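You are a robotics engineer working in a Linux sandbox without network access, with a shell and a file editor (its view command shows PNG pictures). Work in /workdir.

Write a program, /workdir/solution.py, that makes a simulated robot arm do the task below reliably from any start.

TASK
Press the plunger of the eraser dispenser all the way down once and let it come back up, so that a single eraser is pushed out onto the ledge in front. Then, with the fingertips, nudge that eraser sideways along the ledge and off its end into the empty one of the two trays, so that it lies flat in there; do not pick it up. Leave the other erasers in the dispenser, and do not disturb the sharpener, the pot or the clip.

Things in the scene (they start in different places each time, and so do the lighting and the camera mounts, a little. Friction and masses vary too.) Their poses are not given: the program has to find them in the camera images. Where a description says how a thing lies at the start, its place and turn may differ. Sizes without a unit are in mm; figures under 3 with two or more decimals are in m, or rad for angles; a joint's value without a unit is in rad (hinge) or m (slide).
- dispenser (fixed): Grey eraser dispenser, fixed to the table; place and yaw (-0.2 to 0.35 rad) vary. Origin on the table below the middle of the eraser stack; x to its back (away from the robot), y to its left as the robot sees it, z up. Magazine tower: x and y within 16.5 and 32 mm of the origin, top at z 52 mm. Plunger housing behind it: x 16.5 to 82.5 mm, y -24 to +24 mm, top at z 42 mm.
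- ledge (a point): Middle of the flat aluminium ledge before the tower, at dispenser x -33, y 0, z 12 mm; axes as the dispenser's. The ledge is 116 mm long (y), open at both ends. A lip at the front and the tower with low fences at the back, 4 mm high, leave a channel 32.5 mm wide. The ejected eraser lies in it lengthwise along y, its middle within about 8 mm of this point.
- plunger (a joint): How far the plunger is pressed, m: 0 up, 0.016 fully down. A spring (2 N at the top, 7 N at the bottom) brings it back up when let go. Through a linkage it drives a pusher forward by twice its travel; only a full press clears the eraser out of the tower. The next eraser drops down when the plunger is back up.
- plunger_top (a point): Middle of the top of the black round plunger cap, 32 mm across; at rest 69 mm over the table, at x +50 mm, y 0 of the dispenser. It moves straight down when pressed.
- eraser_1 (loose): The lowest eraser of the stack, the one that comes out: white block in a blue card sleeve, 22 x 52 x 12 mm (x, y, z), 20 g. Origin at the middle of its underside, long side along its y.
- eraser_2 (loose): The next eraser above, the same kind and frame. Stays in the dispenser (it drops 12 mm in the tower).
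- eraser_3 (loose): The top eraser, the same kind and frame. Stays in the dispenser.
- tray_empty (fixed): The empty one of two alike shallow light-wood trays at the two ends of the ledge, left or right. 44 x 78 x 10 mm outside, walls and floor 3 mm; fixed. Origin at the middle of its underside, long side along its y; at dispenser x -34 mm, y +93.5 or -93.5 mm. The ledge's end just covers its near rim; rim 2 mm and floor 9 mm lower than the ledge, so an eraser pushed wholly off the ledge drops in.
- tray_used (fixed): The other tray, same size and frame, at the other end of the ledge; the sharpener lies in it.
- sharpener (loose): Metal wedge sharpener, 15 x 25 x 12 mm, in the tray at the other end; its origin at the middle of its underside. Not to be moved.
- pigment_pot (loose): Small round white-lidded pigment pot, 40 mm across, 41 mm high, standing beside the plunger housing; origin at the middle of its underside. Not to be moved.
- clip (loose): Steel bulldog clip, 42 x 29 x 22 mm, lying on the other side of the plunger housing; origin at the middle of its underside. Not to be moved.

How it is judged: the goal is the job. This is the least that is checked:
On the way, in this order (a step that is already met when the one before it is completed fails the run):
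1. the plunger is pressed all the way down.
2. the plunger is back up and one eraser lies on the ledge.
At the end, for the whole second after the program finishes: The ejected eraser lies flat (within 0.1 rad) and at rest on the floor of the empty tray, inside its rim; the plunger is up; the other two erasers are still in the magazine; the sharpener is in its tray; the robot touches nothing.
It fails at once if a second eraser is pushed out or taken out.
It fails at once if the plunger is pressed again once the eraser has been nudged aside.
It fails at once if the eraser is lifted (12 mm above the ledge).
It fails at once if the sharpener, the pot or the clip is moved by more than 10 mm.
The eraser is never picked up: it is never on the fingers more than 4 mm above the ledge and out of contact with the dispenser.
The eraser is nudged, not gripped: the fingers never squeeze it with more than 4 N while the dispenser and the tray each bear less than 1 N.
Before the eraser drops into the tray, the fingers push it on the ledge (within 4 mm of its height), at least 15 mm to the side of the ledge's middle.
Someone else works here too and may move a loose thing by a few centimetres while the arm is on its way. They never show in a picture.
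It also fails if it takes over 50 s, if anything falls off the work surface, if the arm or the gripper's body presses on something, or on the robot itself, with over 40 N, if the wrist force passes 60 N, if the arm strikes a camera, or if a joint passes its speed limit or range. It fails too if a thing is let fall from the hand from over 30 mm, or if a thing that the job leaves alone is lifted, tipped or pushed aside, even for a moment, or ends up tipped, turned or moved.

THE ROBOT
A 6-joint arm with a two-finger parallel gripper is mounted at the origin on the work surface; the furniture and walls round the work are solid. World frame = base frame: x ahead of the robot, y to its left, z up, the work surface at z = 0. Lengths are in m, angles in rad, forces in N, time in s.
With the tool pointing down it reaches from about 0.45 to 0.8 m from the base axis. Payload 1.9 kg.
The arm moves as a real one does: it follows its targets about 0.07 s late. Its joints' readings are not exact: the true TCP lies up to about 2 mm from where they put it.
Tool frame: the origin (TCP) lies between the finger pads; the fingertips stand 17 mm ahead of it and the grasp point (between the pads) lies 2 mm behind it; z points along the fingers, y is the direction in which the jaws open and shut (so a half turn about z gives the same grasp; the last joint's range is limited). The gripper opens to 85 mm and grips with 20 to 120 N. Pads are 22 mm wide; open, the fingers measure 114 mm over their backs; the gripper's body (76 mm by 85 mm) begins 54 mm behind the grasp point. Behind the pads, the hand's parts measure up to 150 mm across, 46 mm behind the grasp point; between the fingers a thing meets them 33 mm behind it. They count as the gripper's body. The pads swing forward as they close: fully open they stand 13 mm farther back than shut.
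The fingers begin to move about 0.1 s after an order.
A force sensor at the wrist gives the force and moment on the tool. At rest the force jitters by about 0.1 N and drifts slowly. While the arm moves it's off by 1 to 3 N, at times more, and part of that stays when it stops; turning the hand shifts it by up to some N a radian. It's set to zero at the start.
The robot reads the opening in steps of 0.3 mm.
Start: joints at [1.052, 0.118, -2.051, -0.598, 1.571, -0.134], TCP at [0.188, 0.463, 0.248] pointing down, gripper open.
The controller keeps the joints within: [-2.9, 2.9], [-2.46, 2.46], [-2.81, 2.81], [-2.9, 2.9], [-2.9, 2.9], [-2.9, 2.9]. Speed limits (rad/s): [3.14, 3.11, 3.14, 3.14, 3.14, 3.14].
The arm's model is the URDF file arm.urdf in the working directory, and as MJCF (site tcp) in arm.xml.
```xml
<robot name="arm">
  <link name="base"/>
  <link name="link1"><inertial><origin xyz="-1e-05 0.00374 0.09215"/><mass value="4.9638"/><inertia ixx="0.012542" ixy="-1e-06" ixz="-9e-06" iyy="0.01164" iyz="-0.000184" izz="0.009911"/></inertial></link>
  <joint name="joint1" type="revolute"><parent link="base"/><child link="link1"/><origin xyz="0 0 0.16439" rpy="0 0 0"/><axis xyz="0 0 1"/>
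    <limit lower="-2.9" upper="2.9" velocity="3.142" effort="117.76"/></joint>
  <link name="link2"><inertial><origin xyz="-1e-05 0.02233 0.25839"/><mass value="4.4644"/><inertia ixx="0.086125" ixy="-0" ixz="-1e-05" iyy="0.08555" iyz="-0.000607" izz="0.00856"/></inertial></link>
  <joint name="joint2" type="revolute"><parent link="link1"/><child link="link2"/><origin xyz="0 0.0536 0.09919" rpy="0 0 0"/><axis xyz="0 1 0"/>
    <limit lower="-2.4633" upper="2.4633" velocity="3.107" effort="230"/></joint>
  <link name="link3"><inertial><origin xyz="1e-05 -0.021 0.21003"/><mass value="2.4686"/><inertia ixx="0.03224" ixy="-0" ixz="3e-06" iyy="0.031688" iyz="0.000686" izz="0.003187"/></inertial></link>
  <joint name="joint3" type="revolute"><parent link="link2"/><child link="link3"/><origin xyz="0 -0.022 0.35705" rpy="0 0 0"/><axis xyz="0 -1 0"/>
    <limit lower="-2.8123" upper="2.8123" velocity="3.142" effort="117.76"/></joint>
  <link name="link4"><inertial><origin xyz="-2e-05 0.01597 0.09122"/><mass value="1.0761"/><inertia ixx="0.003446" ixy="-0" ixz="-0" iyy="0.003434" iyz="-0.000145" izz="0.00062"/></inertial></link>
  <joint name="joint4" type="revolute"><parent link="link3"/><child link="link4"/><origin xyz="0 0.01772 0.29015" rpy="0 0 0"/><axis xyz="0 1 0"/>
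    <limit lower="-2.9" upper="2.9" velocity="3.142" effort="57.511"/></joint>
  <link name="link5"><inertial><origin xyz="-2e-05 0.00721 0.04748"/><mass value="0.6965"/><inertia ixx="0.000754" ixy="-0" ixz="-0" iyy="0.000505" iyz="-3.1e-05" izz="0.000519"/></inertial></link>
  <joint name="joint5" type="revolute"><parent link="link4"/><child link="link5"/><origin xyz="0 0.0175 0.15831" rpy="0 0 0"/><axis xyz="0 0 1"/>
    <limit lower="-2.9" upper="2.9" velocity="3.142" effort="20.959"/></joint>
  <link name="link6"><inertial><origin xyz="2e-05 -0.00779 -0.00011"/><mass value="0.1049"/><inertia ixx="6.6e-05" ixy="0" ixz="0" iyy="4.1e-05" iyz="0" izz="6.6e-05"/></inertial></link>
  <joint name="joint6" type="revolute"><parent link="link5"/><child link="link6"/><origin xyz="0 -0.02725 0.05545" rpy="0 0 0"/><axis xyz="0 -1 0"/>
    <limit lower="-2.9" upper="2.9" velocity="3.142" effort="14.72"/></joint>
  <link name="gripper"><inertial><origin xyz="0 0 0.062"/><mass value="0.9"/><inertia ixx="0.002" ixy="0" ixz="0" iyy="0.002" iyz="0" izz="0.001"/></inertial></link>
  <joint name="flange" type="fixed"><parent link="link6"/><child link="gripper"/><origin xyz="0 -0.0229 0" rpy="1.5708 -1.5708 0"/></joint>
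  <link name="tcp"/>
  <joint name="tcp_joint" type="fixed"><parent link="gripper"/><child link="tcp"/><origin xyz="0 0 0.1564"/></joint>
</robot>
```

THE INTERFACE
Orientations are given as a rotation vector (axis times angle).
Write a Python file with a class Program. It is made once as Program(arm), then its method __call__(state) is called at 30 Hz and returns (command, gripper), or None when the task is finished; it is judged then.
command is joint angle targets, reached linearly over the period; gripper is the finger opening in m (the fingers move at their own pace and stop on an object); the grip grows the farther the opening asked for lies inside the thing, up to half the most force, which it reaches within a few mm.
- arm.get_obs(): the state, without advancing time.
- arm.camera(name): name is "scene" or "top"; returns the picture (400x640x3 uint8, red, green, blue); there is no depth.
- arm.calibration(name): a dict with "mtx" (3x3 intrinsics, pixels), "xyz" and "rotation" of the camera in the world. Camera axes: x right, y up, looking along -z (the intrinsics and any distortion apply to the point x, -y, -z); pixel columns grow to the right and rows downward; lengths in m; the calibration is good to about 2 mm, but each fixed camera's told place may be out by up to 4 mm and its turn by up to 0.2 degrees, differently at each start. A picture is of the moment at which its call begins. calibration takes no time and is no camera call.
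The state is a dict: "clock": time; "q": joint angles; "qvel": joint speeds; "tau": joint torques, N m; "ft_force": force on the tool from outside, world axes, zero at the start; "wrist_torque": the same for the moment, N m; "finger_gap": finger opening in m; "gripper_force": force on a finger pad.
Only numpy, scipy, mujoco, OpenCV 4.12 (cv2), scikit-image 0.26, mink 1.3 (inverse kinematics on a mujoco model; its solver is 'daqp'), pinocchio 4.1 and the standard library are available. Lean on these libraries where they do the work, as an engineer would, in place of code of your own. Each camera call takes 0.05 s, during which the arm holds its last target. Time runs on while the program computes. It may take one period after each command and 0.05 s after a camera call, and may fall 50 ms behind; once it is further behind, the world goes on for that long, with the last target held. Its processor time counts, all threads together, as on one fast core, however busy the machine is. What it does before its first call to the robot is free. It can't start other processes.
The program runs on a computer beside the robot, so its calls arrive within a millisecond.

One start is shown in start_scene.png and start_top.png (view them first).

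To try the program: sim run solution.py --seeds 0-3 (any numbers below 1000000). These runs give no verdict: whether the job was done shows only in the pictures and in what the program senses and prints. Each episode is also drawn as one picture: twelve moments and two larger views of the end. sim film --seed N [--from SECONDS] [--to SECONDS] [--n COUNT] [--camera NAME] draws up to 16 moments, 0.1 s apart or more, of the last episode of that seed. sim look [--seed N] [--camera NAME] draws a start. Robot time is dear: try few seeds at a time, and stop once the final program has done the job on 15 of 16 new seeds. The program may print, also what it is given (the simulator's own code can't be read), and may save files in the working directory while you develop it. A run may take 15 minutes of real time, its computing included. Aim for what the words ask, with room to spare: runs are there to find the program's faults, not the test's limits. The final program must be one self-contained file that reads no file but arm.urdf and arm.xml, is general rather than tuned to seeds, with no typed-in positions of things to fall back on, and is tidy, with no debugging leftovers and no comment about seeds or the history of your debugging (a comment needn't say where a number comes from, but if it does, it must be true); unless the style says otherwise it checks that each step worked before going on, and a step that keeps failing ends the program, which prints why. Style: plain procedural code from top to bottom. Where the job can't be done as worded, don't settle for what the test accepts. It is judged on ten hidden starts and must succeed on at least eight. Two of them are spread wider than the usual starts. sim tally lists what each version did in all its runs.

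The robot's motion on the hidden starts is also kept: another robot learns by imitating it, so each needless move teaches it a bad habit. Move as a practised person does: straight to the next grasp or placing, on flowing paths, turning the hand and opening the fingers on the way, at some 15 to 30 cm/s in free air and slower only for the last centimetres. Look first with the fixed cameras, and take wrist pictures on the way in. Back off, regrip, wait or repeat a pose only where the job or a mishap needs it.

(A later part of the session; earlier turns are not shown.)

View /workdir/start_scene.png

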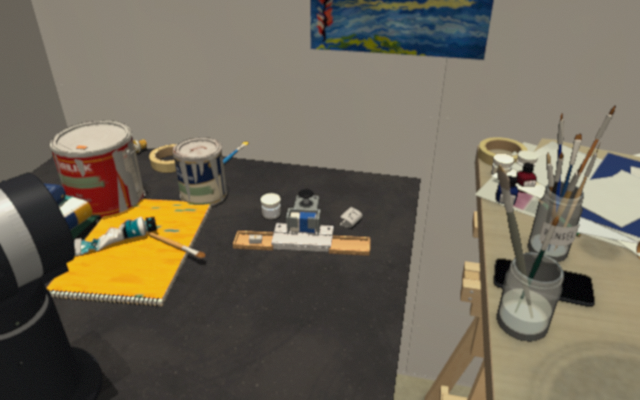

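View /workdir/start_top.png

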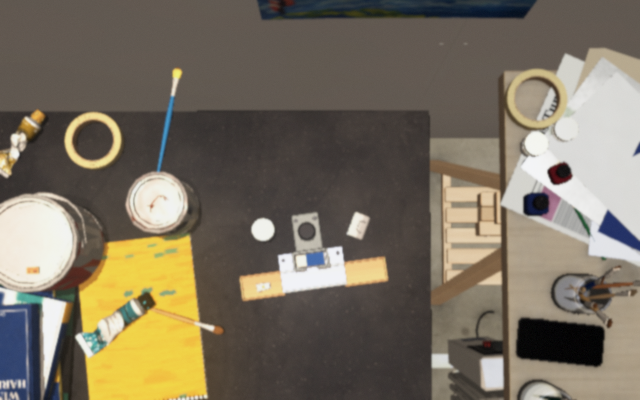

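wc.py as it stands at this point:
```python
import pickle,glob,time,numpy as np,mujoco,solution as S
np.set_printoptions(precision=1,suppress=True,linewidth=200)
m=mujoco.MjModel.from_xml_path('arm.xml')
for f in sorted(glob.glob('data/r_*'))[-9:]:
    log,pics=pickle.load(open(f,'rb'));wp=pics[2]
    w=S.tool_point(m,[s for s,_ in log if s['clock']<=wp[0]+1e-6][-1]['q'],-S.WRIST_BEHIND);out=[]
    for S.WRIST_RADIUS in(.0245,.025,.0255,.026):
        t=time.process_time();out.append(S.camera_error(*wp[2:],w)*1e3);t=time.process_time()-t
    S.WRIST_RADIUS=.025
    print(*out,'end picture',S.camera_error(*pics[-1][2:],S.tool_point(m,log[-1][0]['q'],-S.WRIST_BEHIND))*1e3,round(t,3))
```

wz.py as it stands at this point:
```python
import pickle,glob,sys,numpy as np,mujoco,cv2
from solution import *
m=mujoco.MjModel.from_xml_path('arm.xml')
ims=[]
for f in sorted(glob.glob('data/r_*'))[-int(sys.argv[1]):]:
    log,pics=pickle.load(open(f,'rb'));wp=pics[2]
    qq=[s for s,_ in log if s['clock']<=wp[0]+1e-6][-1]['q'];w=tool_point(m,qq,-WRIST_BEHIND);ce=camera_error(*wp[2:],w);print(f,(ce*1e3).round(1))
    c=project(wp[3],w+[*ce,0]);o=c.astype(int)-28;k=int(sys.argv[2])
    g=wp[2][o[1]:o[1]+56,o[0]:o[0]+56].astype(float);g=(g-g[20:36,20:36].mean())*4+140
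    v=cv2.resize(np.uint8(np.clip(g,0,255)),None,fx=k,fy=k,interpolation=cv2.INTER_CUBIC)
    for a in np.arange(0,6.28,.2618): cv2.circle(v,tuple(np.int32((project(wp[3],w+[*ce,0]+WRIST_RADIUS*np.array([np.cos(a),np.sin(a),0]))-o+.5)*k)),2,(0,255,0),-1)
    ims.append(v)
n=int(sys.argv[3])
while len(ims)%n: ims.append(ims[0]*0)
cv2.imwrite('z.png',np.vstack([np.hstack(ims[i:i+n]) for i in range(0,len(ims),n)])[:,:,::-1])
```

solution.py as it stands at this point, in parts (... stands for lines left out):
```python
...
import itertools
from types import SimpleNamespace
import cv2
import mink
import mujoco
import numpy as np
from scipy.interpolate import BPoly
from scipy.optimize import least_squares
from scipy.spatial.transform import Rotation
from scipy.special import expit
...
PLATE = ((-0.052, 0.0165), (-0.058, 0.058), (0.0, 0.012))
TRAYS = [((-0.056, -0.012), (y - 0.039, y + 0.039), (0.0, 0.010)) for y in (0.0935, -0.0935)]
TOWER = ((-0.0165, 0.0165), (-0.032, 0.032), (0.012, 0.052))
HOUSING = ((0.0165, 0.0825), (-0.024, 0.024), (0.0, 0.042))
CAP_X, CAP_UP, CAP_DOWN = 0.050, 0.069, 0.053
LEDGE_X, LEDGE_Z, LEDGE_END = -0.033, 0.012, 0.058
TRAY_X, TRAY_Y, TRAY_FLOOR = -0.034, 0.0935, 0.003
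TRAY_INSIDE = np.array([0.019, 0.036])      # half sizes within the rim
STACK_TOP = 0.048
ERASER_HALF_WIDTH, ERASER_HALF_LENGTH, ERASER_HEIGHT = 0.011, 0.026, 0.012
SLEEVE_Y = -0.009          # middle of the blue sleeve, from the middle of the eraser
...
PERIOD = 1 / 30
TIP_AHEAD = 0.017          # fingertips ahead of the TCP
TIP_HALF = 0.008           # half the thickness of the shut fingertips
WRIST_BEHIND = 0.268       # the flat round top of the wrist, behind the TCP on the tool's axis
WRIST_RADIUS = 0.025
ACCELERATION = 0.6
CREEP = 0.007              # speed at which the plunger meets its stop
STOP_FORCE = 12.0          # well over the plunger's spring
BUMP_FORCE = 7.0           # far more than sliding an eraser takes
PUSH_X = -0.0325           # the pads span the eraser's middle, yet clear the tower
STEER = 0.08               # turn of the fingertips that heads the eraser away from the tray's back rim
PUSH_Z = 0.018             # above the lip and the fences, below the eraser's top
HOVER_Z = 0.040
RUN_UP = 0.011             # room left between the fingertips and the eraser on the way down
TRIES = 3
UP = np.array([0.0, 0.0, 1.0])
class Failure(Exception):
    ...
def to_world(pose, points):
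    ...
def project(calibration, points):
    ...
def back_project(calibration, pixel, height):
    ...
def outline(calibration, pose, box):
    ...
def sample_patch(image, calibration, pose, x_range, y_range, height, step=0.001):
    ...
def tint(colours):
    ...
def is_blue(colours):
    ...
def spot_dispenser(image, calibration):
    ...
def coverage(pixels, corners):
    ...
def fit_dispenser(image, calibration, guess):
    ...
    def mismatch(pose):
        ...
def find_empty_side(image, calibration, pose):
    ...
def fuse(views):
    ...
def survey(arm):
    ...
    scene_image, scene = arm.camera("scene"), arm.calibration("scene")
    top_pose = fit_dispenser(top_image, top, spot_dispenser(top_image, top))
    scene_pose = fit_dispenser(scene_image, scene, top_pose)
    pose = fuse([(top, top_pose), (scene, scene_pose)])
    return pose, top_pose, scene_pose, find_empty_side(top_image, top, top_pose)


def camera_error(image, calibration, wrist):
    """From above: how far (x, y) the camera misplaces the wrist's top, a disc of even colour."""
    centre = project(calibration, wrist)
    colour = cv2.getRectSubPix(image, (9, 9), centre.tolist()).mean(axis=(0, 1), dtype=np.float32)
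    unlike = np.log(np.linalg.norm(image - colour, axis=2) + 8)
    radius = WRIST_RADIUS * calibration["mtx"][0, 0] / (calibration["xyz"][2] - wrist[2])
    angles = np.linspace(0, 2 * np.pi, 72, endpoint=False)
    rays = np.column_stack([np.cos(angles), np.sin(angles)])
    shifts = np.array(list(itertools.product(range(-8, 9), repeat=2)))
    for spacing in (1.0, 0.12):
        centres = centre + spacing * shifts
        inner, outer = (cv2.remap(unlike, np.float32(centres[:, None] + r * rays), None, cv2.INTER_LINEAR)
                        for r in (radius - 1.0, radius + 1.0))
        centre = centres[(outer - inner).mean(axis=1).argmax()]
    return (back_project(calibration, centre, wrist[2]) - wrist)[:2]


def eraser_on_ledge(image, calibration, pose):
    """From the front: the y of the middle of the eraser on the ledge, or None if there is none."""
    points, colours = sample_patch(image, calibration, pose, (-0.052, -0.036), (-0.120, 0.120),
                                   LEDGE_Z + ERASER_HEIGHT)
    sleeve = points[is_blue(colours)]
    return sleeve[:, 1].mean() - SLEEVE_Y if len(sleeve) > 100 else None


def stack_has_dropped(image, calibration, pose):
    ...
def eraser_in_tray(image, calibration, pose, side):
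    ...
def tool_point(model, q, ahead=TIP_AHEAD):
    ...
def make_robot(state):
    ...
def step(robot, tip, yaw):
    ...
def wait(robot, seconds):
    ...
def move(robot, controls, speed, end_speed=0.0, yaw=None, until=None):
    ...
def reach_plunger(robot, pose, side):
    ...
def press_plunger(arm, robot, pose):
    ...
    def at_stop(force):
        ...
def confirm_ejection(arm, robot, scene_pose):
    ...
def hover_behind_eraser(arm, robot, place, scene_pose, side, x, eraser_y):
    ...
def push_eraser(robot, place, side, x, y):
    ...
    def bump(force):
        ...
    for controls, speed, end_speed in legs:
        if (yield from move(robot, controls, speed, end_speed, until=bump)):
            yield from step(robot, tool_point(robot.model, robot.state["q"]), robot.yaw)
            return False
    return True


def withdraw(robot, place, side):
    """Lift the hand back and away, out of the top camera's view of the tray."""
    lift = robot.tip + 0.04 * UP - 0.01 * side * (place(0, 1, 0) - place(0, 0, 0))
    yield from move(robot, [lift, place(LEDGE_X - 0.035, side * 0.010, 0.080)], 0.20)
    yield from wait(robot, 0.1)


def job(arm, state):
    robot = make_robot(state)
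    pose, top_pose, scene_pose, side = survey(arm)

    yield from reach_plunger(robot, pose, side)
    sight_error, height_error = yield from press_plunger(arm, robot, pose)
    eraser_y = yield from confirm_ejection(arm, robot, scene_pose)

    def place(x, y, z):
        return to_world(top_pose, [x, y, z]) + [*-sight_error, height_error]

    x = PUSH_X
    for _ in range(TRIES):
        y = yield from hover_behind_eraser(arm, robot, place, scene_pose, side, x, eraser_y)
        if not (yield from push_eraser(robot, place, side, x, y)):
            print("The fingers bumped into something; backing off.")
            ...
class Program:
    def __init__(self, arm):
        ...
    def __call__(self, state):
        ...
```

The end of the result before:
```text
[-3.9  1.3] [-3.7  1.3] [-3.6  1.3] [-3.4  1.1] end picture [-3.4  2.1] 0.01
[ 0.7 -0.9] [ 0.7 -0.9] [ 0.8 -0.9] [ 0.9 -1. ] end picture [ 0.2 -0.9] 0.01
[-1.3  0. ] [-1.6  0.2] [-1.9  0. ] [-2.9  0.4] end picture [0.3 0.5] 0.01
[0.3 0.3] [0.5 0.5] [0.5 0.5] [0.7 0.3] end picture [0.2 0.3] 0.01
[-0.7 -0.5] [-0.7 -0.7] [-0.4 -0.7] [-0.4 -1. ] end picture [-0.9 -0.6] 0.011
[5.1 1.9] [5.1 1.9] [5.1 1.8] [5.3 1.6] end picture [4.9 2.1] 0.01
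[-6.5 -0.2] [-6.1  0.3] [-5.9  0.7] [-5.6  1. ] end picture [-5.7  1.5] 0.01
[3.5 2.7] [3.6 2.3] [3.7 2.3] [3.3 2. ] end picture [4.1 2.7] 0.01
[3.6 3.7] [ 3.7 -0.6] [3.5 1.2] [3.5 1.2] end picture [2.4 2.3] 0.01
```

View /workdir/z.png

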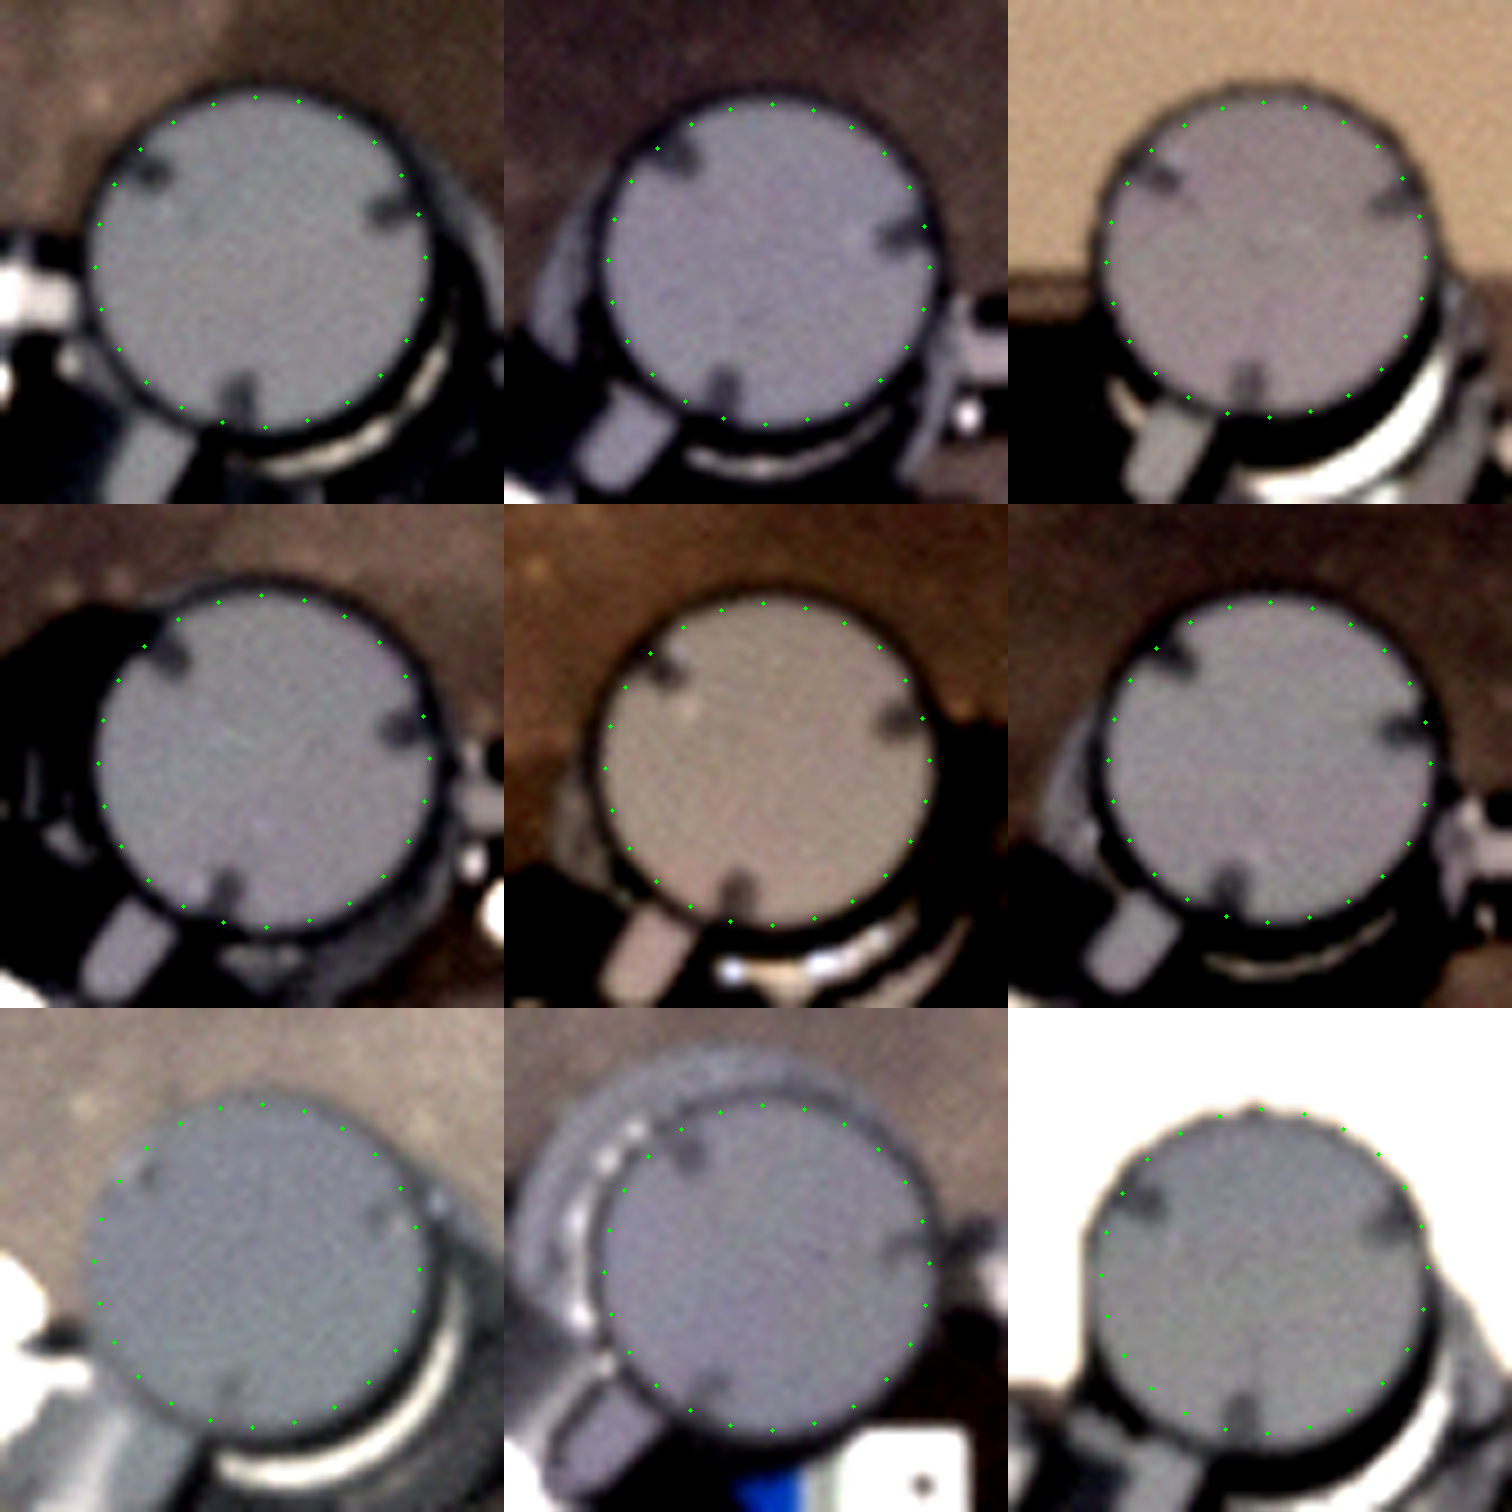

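```bash
cd /workdir; python - <<'E'
s=open('solution.py').read()
a=s.index('def camera_error');b=s.index('def eraser_on_ledge')
s=s[:a]+'''def camera_error(image, calibration, wrist):
    """From above: how far (x, y) the camera misplaces the wrist's top, a disc in a thin darker ring."""
    grey = image.mean(axis=2, dtype=np.float32)
    radius = WRIST_RADIUS * calibration["mtx"][0, 0] / (calibration["xyz"][2] - wrist[2])
    angles = np.linspace(0, 2 * np.pi, 72, endpoint=False)
    rays = np.column_stack([np.cos(angles), np.sin(angles)])
    shifts = np.array(list(itertools.product(range(-8, 9), repeat=2)))
    centre = project(calibration, wrist)
    for spacing in (1.0, 0.12):
        centres = centre + spacing * shifts
        disc, ring, beyond = (cv2.remap(grey, np.float32(centres[:, None] + r * rays), None, cv2.INTER_LINEAR)
                              for r in radius + np.array([-0.9, 0.9, 2.7]))
        edges = np.sqrt(np.maximum(disc - ring, 0)) + 0.5 * np.sqrt(np.clip(beyond - ring, 0, 9))
        centre = centres[edges.mean(axis=1).argmax()]
    return (back_project(calibration, centre, wrist[2]) - wrist)[:2]


'''+s[b:]
open('solution.py','w').write(s)
E
python wc.py; python wz.py 9 9 3 >/dev/null
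```

View /workdir/z.png

```text
[-4.9  1.3] [-4.2  1.3] [-3.7  1.1] [-3.9  1.1] end picture [-2.7  1.9] 0.009
[-0.5 -1.4] [ 0.  -0.7] [ 0.5 -0.9] [ 0.7 -0.9] end picture [ 0.3 -0.9] 0.009
[-1.6 -0.1] [-1.9  0.2] [-2.7  0.2] [-2.5  0.2] end picture [-1.7  0.4] 0.009
[-0.5  0. ] [0.5 0.2] [0.3 0.3] [0.3 0.5] end picture [ 0.5 -0. ] 0.009
[-1.7 -0.3] [-1.2 -0.6] [-0.7 -0.7] [-0.8 -0.9] end picture [-0.7 -0.1] 0.012
[3.7 2.1] [4.2 1.9] [4.8 1.8] [5.1 1.9] end picture [4.4 2.7] 0.009
[-6.9 -1.1] [-6.6 -0.7] [-6.6 -0.4] [-6.5  0.1] end picture [-5.9  0.1] 0.01
[4.2 2.3] [3.6 2.2] [3.3 1.9] [3.  1.8] end picture [4.1 2.9] 0.008
[-0.2  0.3] [-0.7  0.5] [-0.6  0.8] [-10.5  -3.1] end picture [0.5 1.5] 0.008
```

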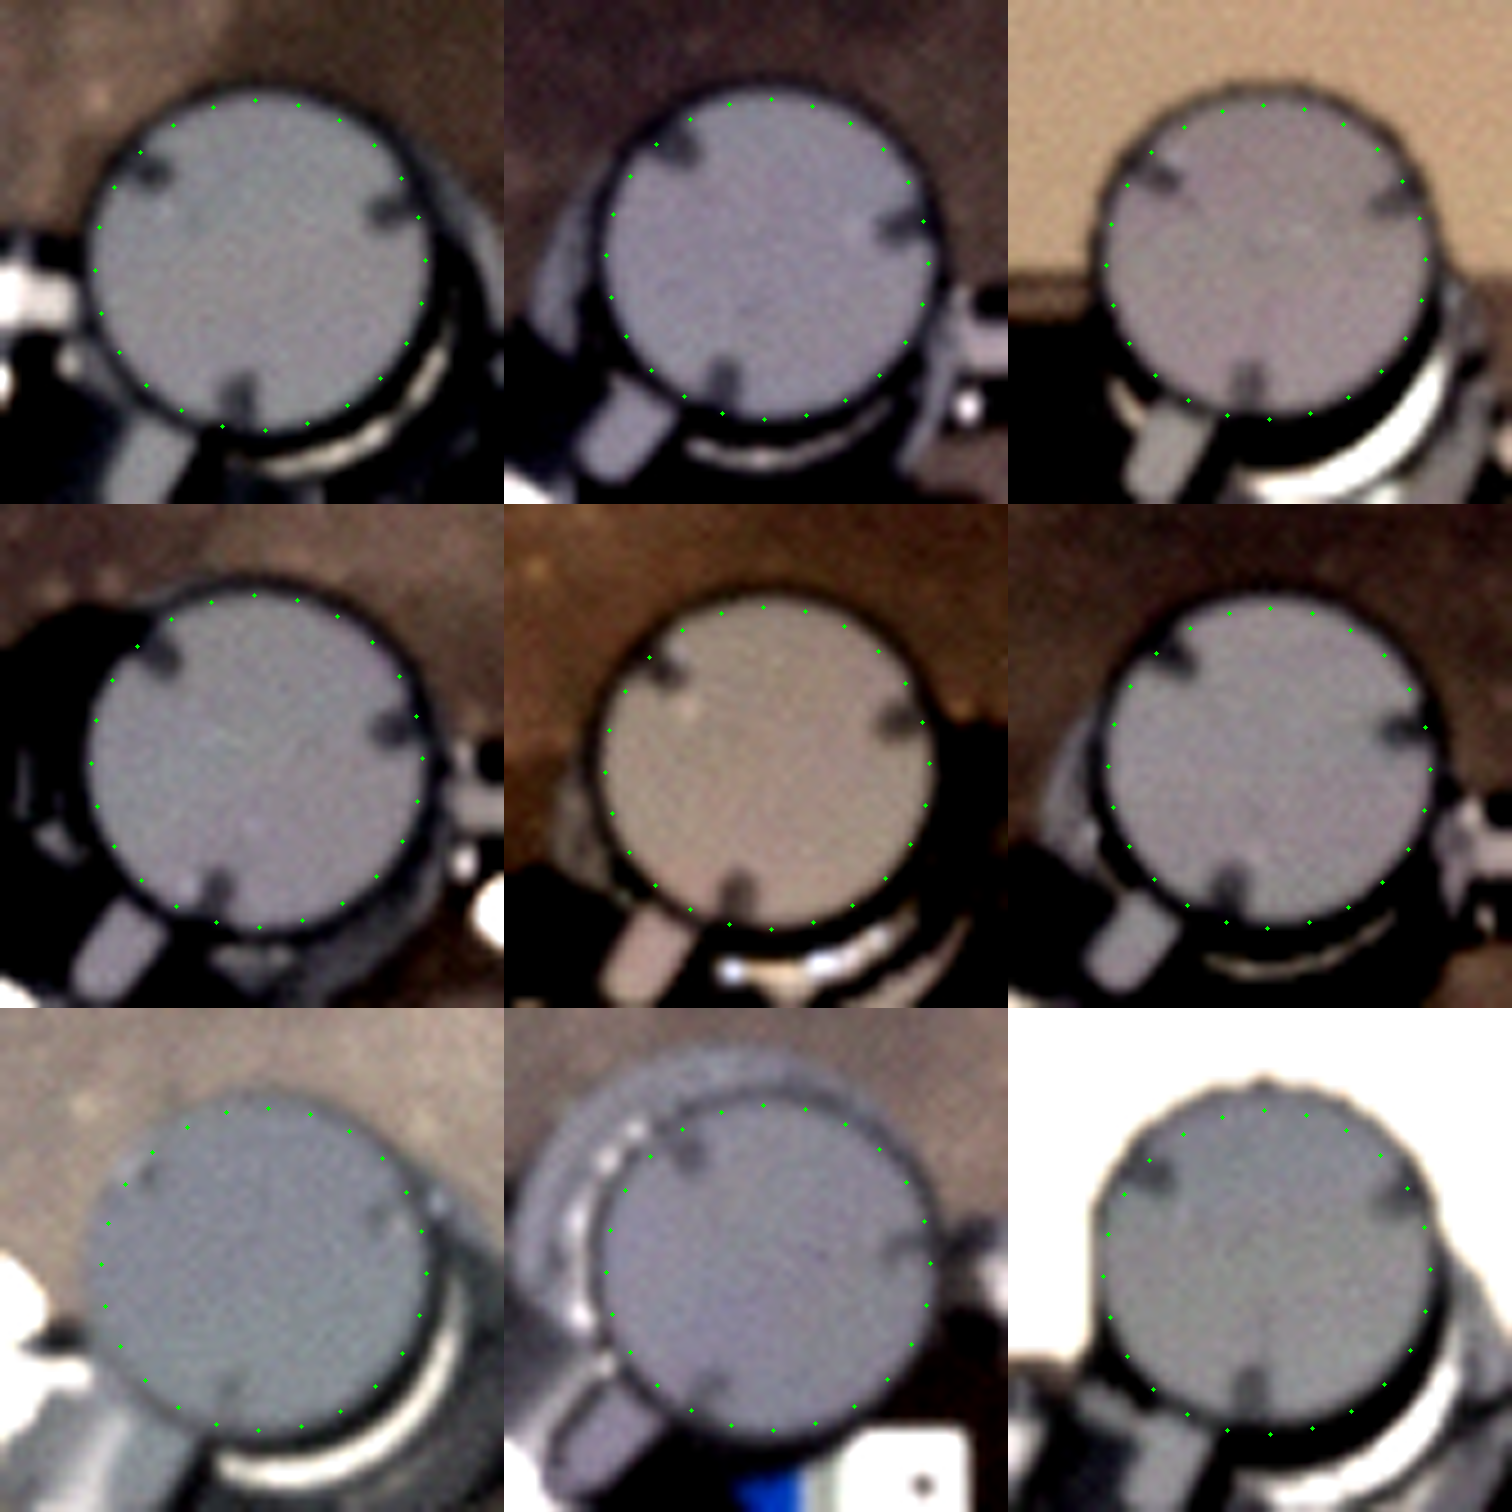

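```bash
cd /workdir; cat > wv.py <<'E'
import pickle,glob,numpy as np,mujoco,cv2
from solution import *
np.set_printoptions(precision=1,suppress=True,linewidth=220)
m=mujoco.MjModel.from_xml_path('arm.xml')
ang=np.linspace(0,2*np.pi,72,endpoint=False);rays=np.c_[np.cos(ang),np.sin(ang)]
sh=np.array(list(itertools.product(np.arange(-8,8.1,.25),repeat=2)))
for f in sorted(glob.glob('data/r_*'))[-9:]:
    log,pics=pickle.load(open(f,'rb'))
    for p,q in((pics[2],[s for s,_ in log if s['clock']<=pics[2][0]+1e-6][-1]['q']),(pics[-1],log[-1][0]['q'])):
        w=tool_point(m,q,-WRIST_BEHIND);im,cal=p[2:];g=im.mean(2,dtype='f4');c=project(cal,w);cs=c+sh
        L=cv2.getRectSubPix(g,(9,9),c.tolist()).mean();out=[]
        for R in(.025,.0255):
            r=R*cal['mtx'][0,0]/(cal['xyz'][2]-w[2]);S=lambda e:cv2.remap(g,np.float32(cs[:,None]+(r+e)*rays),None,cv2.INTER_LINEAR)
            drop=np.sqrt(np.maximum(S(-.8)-S(.8),0))
            for sc in(drop,drop-np.sqrt(abs(S(-2)-L)),drop-np.abs(S(-2)-L)**.5*.5):
                s=sc.mean(1);i=s.argmax();far=np.linalg.norm(cs-cs[i],axis=1)>2.5
                out.append('%s m%.2f'%((back_project(cal,cs[i],w[2])-w)[:2]*1e3,s[i]-s[far].max()))
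        print(' | '.join('%-18s'%o for o in out))
    print()
E
python wv.py
```

```text
[-4.1  1.1] m1.82  | [-4.1  1.1] m2.87  | [-4.1  1.1] m2.39  | [-4.1  1.1] m1.78  | [-4.1  1.5] m2.69  | [-4.1  1.1] m2.25 
[-3.6  2.1] m1.83  | [-3.6  2.1] m2.70  | [-3.6  2.1] m2.27  | [-3.6  2.1] m2.00  | [-3.6  2.1] m3.00  | [-3.6  2.1] m2.50 

[ 0.4 -1. ] m2.07  | [ 0.4 -1. ] m2.96  | [ 0.4 -1. ] m2.53  | [ 0.7 -1. ] m2.10  | [ 0.7 -0.7] m3.08  | [ 0.7 -0.7] m2.60 
[ 0. -1.] m1.47    | [ 0.4 -1. ] m1.98  | [ 0. -1.] m1.87    | [ 0. -1.] m1.63    | [ 0.4 -1. ] m2.32  | [ 0. -1.] m2.10   

[-1.8  0. ] m1.63  | [-1.4  0. ] m2.63  | [-1.8  0. ] m2.26  | [-2.5  0.4] m1.23  | [-1.4  0. ] m2.11  | [-1.8  0. ] m1.69 
[-1.7  0.4] m0.61  | [-1.4  0.4] m1.86  | [-1.4  0.4] m1.60  | [-1.7  0.4] m0.24  | [-1.   0.4] m1.73  | [-1.   0.4] m1.18 

[0.3 0.7] m2.17    | [0.3 0.3] m2.88    | [0.3 0.3] m2.43    | [0.3 0.7] m2.16    | [0.3 0.3] m3.05    | [0.3 0.3] m2.60   
[0.  0.7] m1.79    | [0.3 0.7] m2.27    | [0.  0.7] m2.23    | [0.  0.7] m2.11    | [0.  0.7] m2.95    | [0.  0.7] m2.55   

[-1.1 -0.7] m1.94  | [-1.4 -0.7] m2.75  | [-1.1 -0.7] m2.49  | [-0.7 -0.7] m2.05  | [-0.7 -0.7] m3.30  | [-0.7 -0.7] m2.71 
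[-0.7 -0.7] m2.15  | [-1.  -0.3] m3.08  | [-1.  -0.6] m2.70  | [-1.  -0.6] m2.34  | [-1.  -0.3] m3.32  | [-1.  -0.3] m2.81 

[4.9 1.8] m2.29    | [5.3 1.8] m3.47    | [5.3 1.8] m2.89    | [4.9 1.8] m2.32    | [4.9 2.1] m3.26    | [4.9 1.8] m2.80   
[4.  2.7] m1.66    | [4.4 2.4] m2.55    | [4.4 2.4] m2.00    | [4.  2.4] m1.77    | [4.4 2.7] m2.22    | [4.4 2.7] m1.92   

[-7.  -0.6] m0.88  | [-6.3 -0.2] m1.23  | [-6.6 -0.2] m1.09  | [-6.6 -0.2] m0.70  | [-6.3  0.2] m1.17  | [-6.3  0.2] m1.05 
[-6.1  0.5] m0.19  | [-5.7  0.5] m1.31  | [-6.1  0.5] m0.92  | [-6.1  0.8] m0.07  | [-6.1  1.2] m1.40  | [-6.1  0.8] m0.85 

[3.2 2.3] m1.19    | [3.2 2.3] m1.77    | [3.2 2.3] m1.64    | [3.2 2. ] m1.42    | [3.2 2.3] m1.77    | [3.2 2.3] m1.67   
[3.4 2.6] m0.39    | [3.8 2.6] m0.78    | [3.4 2.6] m0.72    | [3.1 2.3] m0.45    | [3.4 2.6] m1.37    | [3.4 2.6] m1.07   

[0.  0.3] m0.11    | [0.7 0.3] m1.40    | [0.4 0.3] m0.82    | [-11.2  -2.9] m0.40 | [1.7 0.3] m0.97    | [1.7 0.3] m0.30   
[0.4 1. ] m0.60    | [0.7 1.3] m1.57    | [0.7 1.3] m1.17    | [0.7 1.3] m0.33    | [0.7 1.3] m1.25    | [0.7 1.3] m0.83
```

```bash
cd /workdir; python - <<'E'
s=open('solution.py').read()
def rep(a,b):
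    global s
    assert s.count(a)==1,a
    s=s.replace(a,b)
rep("a disc in a thin darker ring","an even disc in a darker ring")
rep('''    centre = project(calibration, wrist)
    for spacing''','''    centre = project(calibration, wrist)
    shade = cv2.getRectSubPix(grey, (9, 9), centre.tolist()).mean()
    for spacing''')
rep("disc, ring, beyond = (","disc, edge, ring = (")
rep('''                              for r in radius + np.array([-0.9, 0.9, 2.7]))
        edges = np.sqrt(np.maximum(disc - ring, 0)) + 0.5 * np.sqrt(np.clip(beyond - ring, 0, 9))
        centre = centres[edges.mean(axis=1).argmax()]
''','''                            for r in radius + np.array([-2.0, -0.8, 0.8]))
        scores = np.sqrt(np.maximum(edge - ring, 0)) - np.sqrt(np.abs(disc - shade))
        centre = centres[scores.mean(axis=1).argmax()]
''')
rep('''def withdraw(robot, place, side):
    """Lift the hand back and away, out of the top camera's view of the tray."""
    lift = robot.tip + 0.04 * UP - 0.01 * side * (place(0, 1, 0) - place(0, 0, 0))
    yield from move(robot, [lift, place(LEDGE_X - 0.035, side * 0.010, 0.080)], 0.20)
''','''def withdraw(robot, place, side):
    """Lift the hand up and back, so that the top camera sees the tray."""
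    yield from move(robot, [robot.tip + 0.04 * UP, place(LEDGE_X - 0.035, side * 0.010, 0.080)], 0.20)
''')
rep('''    def place(x, y, z):
''','''    def place(x, y, z):
        """Where to send the fingertips for a point of the dispenser's frame."""
''')
open('solution.py','w').write(s)
E
python wc.py; cat solution.py; python - <<'E'
import pickle,glob,numpy as np,mujoco,solution as S
m=mujoco.MjModel.from_xml_path('arm.xml')
log,_=pickle.load(open(sorted(glob.glob('data/r_*'))[-2],'rb'))
P=np.array([S.tool_point(m,s['q']) for s,_ in log]);T=np.array([s['clock'] for s,_ in log])
v=np.linalg.norm(np.diff(P,axis=0),axis=1)/np.diff(T);print(' '.join('%.1f:%d'%(t,x*100) for t,x in zip(T[::3],v[::3])))
E
```

```text
[-4.4  1.2] [-4.1  1.1] [-3.9  1.5] [-3.9  1.3] end picture [-3.6  2.3] 0.008
[ 0.4 -0.7] [ 0.5 -0.9] [ 0.9 -0.7] [ 0.7 -0.7] end picture [ 0.2 -0.9] 0.009
[-1.6  0. ] [-1.3  0.2] [-1.4  0. ] [-0.2 -0.3] end picture [-1.5  0.4] 0.008
[0.3 0.5] [0.2 0.6] [0.3 0.3] [0.5 0.5] end picture [0.3 0.5] 0.009
[-1.6 -1. ] [-1.2 -0.6] [-0.9 -0.5] [-0.6 -0.7] end picture [-1.  -0.3] 0.008
[5.3 2.1] [5.3 1.9] [4.9 1.9] [4.9 1.8] end picture [4.5 2.6] 0.008
[-6.8 -0.5] [-6.3 -0.4] [-6.3  0.1] [-6.3  0.5] end picture [-5.9  0.5] 0.008
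[2.8 2.2] [3.3 2.3] [3.3 2.2] [3.3 2.2] end picture [3.6 2.4] 0.009
[0.5 0.5] [1.  0.1] [1.7 0.3] [2.3 0.8] end picture [0.9 1.5] 0.009
"""Press the eraser dispenser once, then nudge the eraser along the ledge into the empty tray.

Lengths are in m. A pose is the dispenser's (x, y, yaw) in the world. The hand points
down with its fingers shut throughout, and is placed by its fingertips.
"""
import itertools
from types import SimpleNamespace

import cv2
import mink
import mujoco
import numpy as np
from scipy.interpolate import BPoly
from scipy.optimize import least_squares
from scipy.spatial.transform import Rotation
from scipy.special import expit

# The dispenser, in its own frame. Boxes are (x range, y range, z range).
PLATE = ((-0.052, 0.0165), (-0.058, 0.058), (0.0, 0.012))
TRAYS = [((-0.056, -0.012), (y - 0.039, y + 0.039), (0.0, 0.010)) for y in (0.0935, -0.0935)]
TOWER = ((-0.0165, 0.0165), (-0.032, 0.032), (0.012, 0.052))
HOUSING = ((0.0165, 0.0825), (-0.024, 0.024), (0.0, 0.042))
CAP_X, CAP_UP, CAP_DOWN = 0.050, 0.069, 0.053
LEDGE_X, LEDGE_Z, LEDGE_END = -0.033, 0.012, 0.058
TRAY_X, TRAY_Y, TRAY_FLOOR = -0.034, 0.0935, 0.003
TRAY_INSIDE = np.array([0.019, 0.036])      # half sizes within the rim
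STACK_TOP = 0.048
ERASER_HALF_WIDTH, ERASER_HALF_LENGTH, ERASER_HEIGHT = 0.011, 0.026, 0.012
SLEEVE_Y = -0.009          # middle of the blue sleeve, from the middle of the eraser

# The hand and its motion.
PERIOD = 1 / 30
TIP_AHEAD = 0.017          # fingertips ahead of the TCP
TIP_HALF = 0.008           # half the thickness of the shut fingertips
WRIST_BEHIND = 0.268       # the flat round top of the wrist, behind the TCP on the tool's axis
WRIST_RADIUS = 0.025
ACCELERATION = 0.6
CREEP = 0.007              # speed at which the plunger meets its stop
STOP_FORCE = 12.0          # well over the plunger's spring
BUMP_FORCE = 7.0           # far more than sliding an eraser takes
PUSH_X = -0.0325           # the pads span the eraser's middle, yet clear the tower
STEER = 0.08               # turn of the fingertips that heads the eraser away from the tray's back rim
PUSH_Z = 0.018             # above the lip and the fences, below the eraser's top
HOVER_Z = 0.040
RUN_UP = 0.011             # room left between the fingertips and the eraser on the way down
TRIES = 3
UP = np.array([0.0, 0.0, 1.0])


class Failure(Exception):
    """A step did not work; the message says why."""


# ---------------------------------------------------------------- geometry

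def to_world(pose, points):
    return Rotation.from_rotvec(pose[2] * UP).apply(points) + [pose[0], pose[1], 0.0]


def project(calibration, points):
    """Pixels at which world points are seen."""
    turn = Rotation.from_rotvec(calibration["rotation"]).as_matrix()
    rays = ((points - calibration["xyz"]) @ turn * [1, -1, -1]) @ calibration["mtx"].T
    return rays[..., :2] / rays[..., 2:]


def back_project(calibration, pixel, height):
    """The world point at a given height that is seen at a pixel."""
    ray = np.linalg.solve(calibration["mtx"], [*pixel, 1.0]) * [1, -1, -1]
    ray = Rotation.from_rotvec(calibration["rotation"]).apply(ray)
    return calibration["xyz"] + ray * (height - calibration["xyz"][2]) / ray[2]


def outline(calibration, pose, box):
    """Pixels of a box's corners; every second one belongs to its top face."""
    return project(calibration, to_world(pose, list(itertools.product(*box))))


# ---------------------------------------------------------------- vision

def sample_patch(image, calibration, pose, x_range, y_range, height, step=0.001):
    """Points of a level grid in the dispenser's frame, and the colours seen at them."""
    x, y = np.meshgrid(np.arange(*x_range, step), np.arange(*y_range, step))
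    points = np.column_stack([x.ravel(), y.ravel(), np.full(x.size, height)])
    pixels = project(calibration, to_world(pose, points)).astype(np.float32)
    return points, cv2.remap(image, pixels[None], None, cv2.INTER_LINEAR)[0].astype(float)


def tint(colours):
    """From -1 for pure blue through 0 for grey to 1 for pure orange, whatever the light."""
    red, blue = colours[..., 0].astype(float), colours[..., 2].astype(float)
    return (red - blue) / (red + blue + 40)


def is_blue(colours):
    return tint(colours) < -0.2


def spot_dispenser(image, calibration):
    """Rough pose from above: a blue sleeve with a pale ledge and two wooden trays before it."""
    _, _, stats, centres = cv2.connectedComponentsWithStats(np.uint8(is_blue(image)))
    best_score, best_pose = 0.0, None
    for centre, area in zip(centres, stats[:, cv2.CC_STAT_AREA]):
        if not 100 < area < 450:
            continue
        sleeve = back_project(calibration, centre, STACK_TOP)
        for yaw in np.arange(-0.6, 0.75, 0.04):
            pose = np.array([*to_world((*sleeve[:2], yaw), [0.0, -SLEEVE_Y, 0.0])[:2], yaw])
            points, colours = sample_patch(image, calibration, pose, (-0.054, -0.013), (-0.130, 0.131),
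                                           LEDGE_Z, step=0.005)
            on_tray = np.abs(points[:, 1]) > LEDGE_END
            score = np.mean((colours[:, 0] > 85) & ((tint(colours) > 0.08) == on_tray))
            if score > best_score:
                best_score, best_pose = score, pose
    if best_score < 0.6:
        raise Failure("the dispenser is not in the top picture")
    return best_pose


def coverage(pixels, corners):
    """How much of each slightly blurred pixel lies inside the corners' convex hull."""
    hull = corners[cv2.convexHull(corners.astype(np.float32), returnPoints=False).ravel()]
    edges = np.roll(hull, -1, axis=0) - hull
    inward = edges[:, ::-1] * [-1, 1] / np.linalg.norm(edges, axis=1, keepdims=True)
    depth = inward @ pixels.T - np.sum(inward * hull, axis=1, keepdims=True)
    return expit(depth.min(axis=0) / 0.55)


def fit_dispenser(image, calibration, guess):
    """The pose at which the trays and the plate, drawn in their best colours, match the picture."""
    region = np.zeros(image.shape[:2], np.uint8)
    for box in (*TRAYS, PLATE):
        cv2.fillConvexPoly(region, cv2.convexHull(np.int32(outline(calibration, guess, box).round())), 1)
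    region = cv2.dilate(region, np.ones((11, 11), np.uint8))
    for box in (TOWER, HOUSING):
        cv2.fillConvexPoly(region, cv2.convexHull(np.int32(outline(calibration, guess, box).round())), 0)
    pixels = np.argwhere(region)[:, ::-1].astype(float)
    seen = image[region > 0].astype(float)

    def mismatch(pose):
        layers = [np.ones(len(pixels))]
        for box in (*TRAYS, PLATE):
            corners = outline(calibration, pose, box)
            whole, top = coverage(pixels, corners), coverage(pixels, corners[1::2])
            layers = [layer * (1 - whole) for layer in layers] + [whole - top, top]
        layers = np.array(layers)
        colours = np.linalg.solve(layers @ layers.T + 1e-3 * np.eye(len(layers)), layers @ seen)
        return (layers.T @ colours - seen).ravel()

    return least_squares(mismatch, guess, x_scale=[0.001, 0.001, 0.01], ftol=1e-3, max_nfev=12).x


def find_empty_side(image, calibration, pose):
    """+1 if the left tray is the empty one, -1 if the right: the other shows grey metal."""
    metal = {}
    for side in (1, -1):
        _, colours = sample_patch(image, calibration, pose, (TRAY_X - 0.016, TRAY_X + 0.016),
                                  (side * TRAY_Y - 0.031, side * TRAY_Y + 0.031), 0.010)
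        metal[side] = np.mean(tint(colours) < 0.5 * np.median(tint(colours)))
    side = min(metal, key=metal.get)
    if metal[-side] < metal[side] + 0.04:
        raise Failure("cannot tell which tray holds the sharpener")
    return side


def fuse(views):
    """One pose from those of several cameras, each trusted across its line of sight only."""
    weights = []
    for calibration, pose in views:
        sight = np.array([*pose[:2], 0.0]) - calibration["xyz"]
        sight = sight[:2] / np.linalg.norm(sight)
        weights.append(np.eye(2) - np.outer(sight, sight))
    place = np.linalg.solve(sum(weights), sum(w @ pose[:2] for w, (_, pose) in zip(weights, views)))
    return np.array([*place, views[0][1][2]])


def survey(arm):
    """The dispenser's pose, its pose as each camera has it, and the side of the empty tray."""
    top_image, top = arm.camera("top"), arm.calibration("top")
    scene_image, scene = arm.camera("scene"), arm.calibration("scene")
    top_pose = fit_dispenser(top_image, top, spot_dispenser(top_image, top))
    scene_pose = fit_dispenser(scene_image, scene, top_pose)
    pose = fuse([(top, top_pose), (scene, scene_pose)])
    return pose, top_pose, scene_pose, find_empty_side(top_image, top, top_pose)


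def camera_error(image, calibration, wrist):
    """From above: how far (x, y) the camera misplaces the wrist's top, an even disc in a darker ring."""
    grey = image.mean(axis=2, dtype=np.float32)
    radius = WRIST_RADIUS * calibration["mtx"][0, 0] / (calibration["xyz"][2] - wrist[2])
    angles = np.linspace(0, 2 * np.pi, 72, endpoint=False)
    rays = np.column_stack([np.cos(angles), np.sin(angles)])
    shifts = np.array(list(itertools.product(range(-8, 9), repeat=2)))
    centre = project(calibration, wrist)
    shade = cv2.getRectSubPix(grey, (9, 9), centre.tolist()).mean()
    for spacing in (1.0, 0.12):
        centres = centre + spacing * shifts
        disc, edge, ring = (cv2.remap(grey, np.float32(centres[:, None] + r * rays), None, cv2.INTER_LINEAR)
                            for r in radius + np.array([-2.0, -0.8, 0.8]))
        scores = np.sqrt(np.maximum(edge - ring, 0)) - np.sqrt(np.abs(disc - shade))
        centre = centres[scores.mean(axis=1).argmax()]
    return (back_project(calibration, centre, wrist[2]) - wrist)[:2]


def eraser_on_ledge(image, calibration, pose):
    """From the front: the y of the middle of the eraser on the ledge, or None if there is none."""
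    points, colours = sample_patch(image, calibration, pose, (-0.052, -0.036), (-0.120, 0.120),
                                   LEDGE_Z + ERASER_HEIGHT)
    sleeve = points[is_blue(colours)]
    return sleeve[:, 1].mean() - SLEEVE_Y if len(sleeve) > 100 else None


def stack_has_dropped(image, calibration, pose):
    """From the front: the top sleeve has left its place, as it does once the plunger is back up."""
    _, colours = sample_patch(image, calibration, pose, (-0.001, 0.009), (-0.020, 0.002), STACK_TOP)
    return is_blue(colours).mean() < 0.4


def eraser_in_tray(image, calibration, pose, side):
    """From above: the eraser shows its broad face and lies wholly within the tray's rim."""
    middle = np.array([TRAY_X, side * TRAY_Y])
    points, colours = sample_patch(image, calibration, pose, middle[0] + [-0.035, 0.035],
                                   middle[1] + [-0.055, 0.055], TRAY_FLOOR + ERASER_HEIGHT)
    sleeve = points[is_blue(colours), :2]
    if len(sleeve) < 380:
        return False
    across, along = np.linalg.eigh(np.cov(sleeve.T))[1].T
    centre = sleeve.mean(axis=0) - SLEEVE_Y * along * np.sign(along[1])
    reach = ERASER_HALF_WIDTH * np.abs(across) + ERASER_HALF_LENGTH * np.abs(along)
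    return bool(np.all(np.abs(centre - middle) + reach < TRAY_INSIDE + 0.0015))


# ---------------------------------------------------------------- motion

def tool_point(model, q, ahead=TIP_AHEAD):
    """A point on the tool's axis, by default the fingertips."""
    return mink.Configuration(model, q).get_transform_frame_to_world("tcp", "site").apply(ahead * UP)


def make_robot(state):
    """The arm's latest state, and its latest target: joints, fingertips, their velocity and yaw."""
    model = mujoco.MjModel.from_xml_path("arm.xml")
    target = mink.Configuration(model, state["q"])
    return SimpleNamespace(
        state=state, model=model, target=target, tip=tool_point(model, state["q"]), velocity=np.zeros(3),
        yaw=target.get_transform_frame_to_world("tcp", "site").rotation().compute_yaw_radians(),
        task=mink.FrameTask("tcp", "site", position_cost=1.0, orientation_cost=0.3))


def step(robot, tip, yaw):
    """Spend one period moving the fingertips to a place."""
    turn = mink.SO3.from_rpy_radians(np.pi, 0.0, yaw)
    robot.task.set_target(mink.SE3.from_rotation_and_translation(turn, tip + TIP_AHEAD * UP))
    for _ in range(2):
        robot.target.integrate_inplace(mink.solve_ik(robot.target, [robot.task], 1.0, "daqp", 1e-6), 1.0)
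    robot.tip, robot.yaw, robot.velocity = tip, yaw, (tip - robot.tip) / PERIOD
    robot.state = yield robot.target.q, 0.0


def wait(robot, seconds):
    for _ in range(round(seconds / PERIOD)):
        yield from step(robot, robot.tip, robot.yaw)


def move(robot, controls, speed, end_speed=0.0, yaw=None, until=None):
    """Follow the Bezier curve from here with these control points, carrying on from the last move.

    Returns True if it broke off because until(force on the hand) came true.
    """
    curve = BPoly(np.array([robot.tip, *controls])[:, None], [0, 1])(np.linspace(0, 1, 400))
    gaps = np.linalg.norm(np.diff(curve, axis=0), axis=1)
    heading = np.diff(curve, axis=0) / gaps[:, None]
    along = np.r_[0.0, np.cumsum(gaps)]

    # Squared speeds: capped in the bends, then by the room to speed up and to brake.
    bend = np.linalg.norm(np.diff(heading, axis=0), axis=1) / gaps[1:]
    squares = np.r_[max(robot.velocity @ heading[0], 0.0) ** 2,
                    np.minimum(speed ** 2, ACCELERATION / (bend + 1e-9)), end_speed ** 2]
    gain = 2 * ACCELERATION * along
    squares = np.minimum.accumulate(squares - gain) + gain
    squares = np.minimum.accumulate((squares + gain)[::-1])[::-1] - gain
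    speeds = np.sqrt(np.maximum(squares, 0.0))
    times = np.r_[0.0, np.cumsum(2 * gaps / (speeds[1:] + speeds[:-1]))]

    start_yaw, turn = robot.yaw, 0.0 if yaw is None else yaw - robot.yaw
    for share in np.linspace(0, 1, max(round(times[-1] / PERIOD), 1) + 1)[1:]:
        tip = np.array([np.interp(share * times[-1], times, axis) for axis in curve.T])
        turned = min(share / 0.85, 1.0)
        yield from step(robot, tip, start_yaw + turn * turned ** 2 * (3 - 2 * turned))
        if until and until(robot.state["ft_force"]):
            return True
    return False


# ---------------------------------------------------------------- the job

def reach_plunger(robot, pose, side):
    """Swing round the base at the starting height, over the clutter, and come down above the cap."""
    over_cap = to_world(pose, [CAP_X, 0.0, CAP_UP + 0.008])
    high = np.array([*over_cap[:2], robot.tip[2]])
    bow = (robot.tip + high) / 2 * [1.6, 1.6, 1.0]
    yield from move(robot, [bow, high, high, over_cap], 0.29, 0.035, yaw=pose[2] + side * STEER)


def press_plunger(arm, robot, pose):
    """Press to the stop and let go.

    Returns how the top camera misplaces the hand (x, y), and by how much the arm overstates its height.
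    """
    free = robot.state["ft_force"][2]

    def at_stop(force):
        return force[2] - free > STOP_FORCE

    felt = yield from move(robot, [to_world(pose, [CAP_X, 0.0, CAP_DOWN + 0.003])], 0.035, CREEP, until=at_stop)
    wrist = tool_point(robot.model, robot.state["q"], -WRIST_BEHIND)
    sight_error = camera_error(arm.camera("top"), arm.calibration("top"), wrist)
    if not felt:
        felt = yield from move(robot, [robot.tip - 0.009 * UP], CREEP, CREEP, until=at_stop)
    height_error = tool_point(robot.model, robot.state["q"])[2] - CAP_DOWN
    yield from move(robot, [to_world(pose, [CAP_X, 0.0, CAP_UP + 0.014])], 0.06, 0.06)
    if not felt or abs(height_error) > 0.004:
        raise Failure("the plunger's stop was not felt at the end of its travel")
    return sight_error, height_error


def confirm_ejection(arm, robot, scene_pose):
    """See that the plunger is up and an eraser is out. Returns the eraser's y."""
    for _ in range(TRIES):
        view = arm.camera("scene"), arm.calibration("scene"), scene_pose
        eraser_y = eraser_on_ledge(*view)
        if eraser_y is not None and stack_has_dropped(*view):
            return eraser_y
        yield from wait(robot, 0.3)
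    raise Failure("no eraser lies on the ledge" if eraser_y is None else "the plunger did not come back up")


def hover_behind_eraser(arm, robot, place, scene_pose, side, x, eraser_y):
    """Hop to above the ledge behind the eraser, and look again in case it was moved. Returns the hand's y."""
    behind = side * (ERASER_HALF_LENGTH + RUN_UP + TIP_HALF)
    y = eraser_y - behind
    high = place(x, y, CAP_UP + 0.025)
    yield from move(robot, [robot.tip + 0.02 * UP, high, high, place(x, y, HOVER_Z)], 0.20, 0.05)
    for _ in range(TRIES):
        eraser_y = eraser_on_ledge(arm.camera("scene"), arm.calibration("scene"), scene_pose)
        if eraser_y is None:
            raise Failure("the eraser is no longer on the ledge")
        if abs(eraser_y - behind - y) < 0.004:
            return y
        y = eraser_y - behind
        yield from move(robot, [place(x, y, HOVER_Z)], 0.15)
    raise Failure("the eraser does not stay in place")


def push_eraser(robot, place, side, x, y):
    """Curve down behind the eraser and slide it off the ledge's end. Returns False after a bump."""
    free = robot.state["ft_force"]

    def bump(force):
        return np.linalg.norm(force - free) > BUMP_FORCE

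    low = PUSH_Z + 0.0015      # the hand sags a little as it turns from descending to pushing
    corner = place(x, y, low)
    end = place(x, side * (LEDGE_END + 0.009 - TIP_HALF), PUSH_Z)
    legs = [([corner, corner, place(x, y + side * 0.006, low)], 0.05, 0.03),
            ([place(x, y + side * (RUN_UP + 0.002), low)], 0.03, 0.03),
            ([end], 0.07, 0.0)]
    for controls, speed, end_speed in legs:
        if (yield from move(robot, controls, speed, end_speed, until=bump)):
            yield from step(robot, tool_point(robot.model, robot.state["q"]), robot.yaw)
            return False
    return True


def withdraw(robot, place, side):
    """Lift the hand up and back, so that the top camera sees the tray."""
    yield from move(robot, [robot.tip + 0.04 * UP, place(LEDGE_X - 0.035, side * 0.010, 0.080)], 0.20)
    yield from wait(robot, 0.1)


def job(arm, state):
    robot = make_robot(state)
    pose, top_pose, scene_pose, side = survey(arm)

    yield from reach_plunger(robot, pose, side)
    sight_error, height_error = yield from press_plunger(arm, robot, pose)
    eraser_y = yield from confirm_ejection(arm, robot, scene_pose)

    def place(x, y, z):
        """Where to send the fingertips for a point of the dispenser's frame."""
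        return to_world(top_pose, [x, y, z]) + [*-sight_error, height_error]

    x = PUSH_X
    for _ in range(TRIES):
        y = yield from hover_behind_eraser(arm, robot, place, scene_pose, side, x, eraser_y)
        if not (yield from push_eraser(robot, place, side, x, y)):
            print("The fingers bumped into something; backing off.")
            x -= 0.004
        yield from withdraw(robot, place, side)
        if eraser_in_tray(arm.camera("top"), arm.calibration("top"), top_pose, side):
            print("The eraser lies in the", "left" if side > 0 else "right", "tray.")
            return
        eraser_y = eraser_on_ledge(arm.camera("scene"), arm.calibration("scene"), scene_pose)
        if eraser_y is None or side * eraser_y > LEDGE_END + ERASER_HALF_LENGTH + 0.004:
            raise Failure("the eraser has left the ledge but does not lie within the tray's rim")
    raise Failure("the eraser could not be pushed off the ledge")


class Program:
    def __init__(self, arm):
        self.arm, self.job = arm, None

    def __call__(self, state):
        try:
            if self.job is None:
                self.job = job(self.arm, state)
                return next(self.job)
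            return self.job.send(state)
        except Failure as failure:
            print("Stopped:", failure)
        except StopIteration:
            pass
        return None
0.0:0 0.3:2 0.4:8 0.5:15 0.6:21 0.7:27 0.8:29 0.9:29 1.0:28 1.1:28 1.2:29 1.3:29 1.4:29 1.5:29 1.6:29 1.7:29 1.8:29 1.9:28 2.0:28 2.1:28 2.2:28 2.3:28 2.4:28 2.5:28 2.6:28 2.7:28 2.8:28 2.9:28 3.0:28 3.1:28 3.2:28 3.3:27 3.4:22 3.5:19 3.6:19 3.7:26 3.8:22 3.9:14 4.0:8 4.1:3 4.2:3 4.3:4 4.4:3 4.5:3 4.6:3 4.7:0 4.8:0 4.9:0 5.0:0 5.1:0 5.2:0 5.3:0 5.4:4 5.5:5 5.6:6 5.7:6 5.8:6 6.0:5 6.1:12 6.2:18 6.3:20 6.4:19 6.5:12 6.6:10 6.7:16 6.8:14 6.9:1 7.0:4 7.1:6 7.2:6 7.3:5 7.4:7 7.5:3 7.6:2 7.7:5 7.8:7 7.9:7 8.0:6 8.1:6 8.2:6 8.3:6 8.4:6 8.5:6 8.6:6 8.7:7 8.8:6 8.9:6 9.0:1 9.1:3 9.2:11 9.3:17 9.4:20 9.5:18 9.6:13 9.7:7 9.8:0
```

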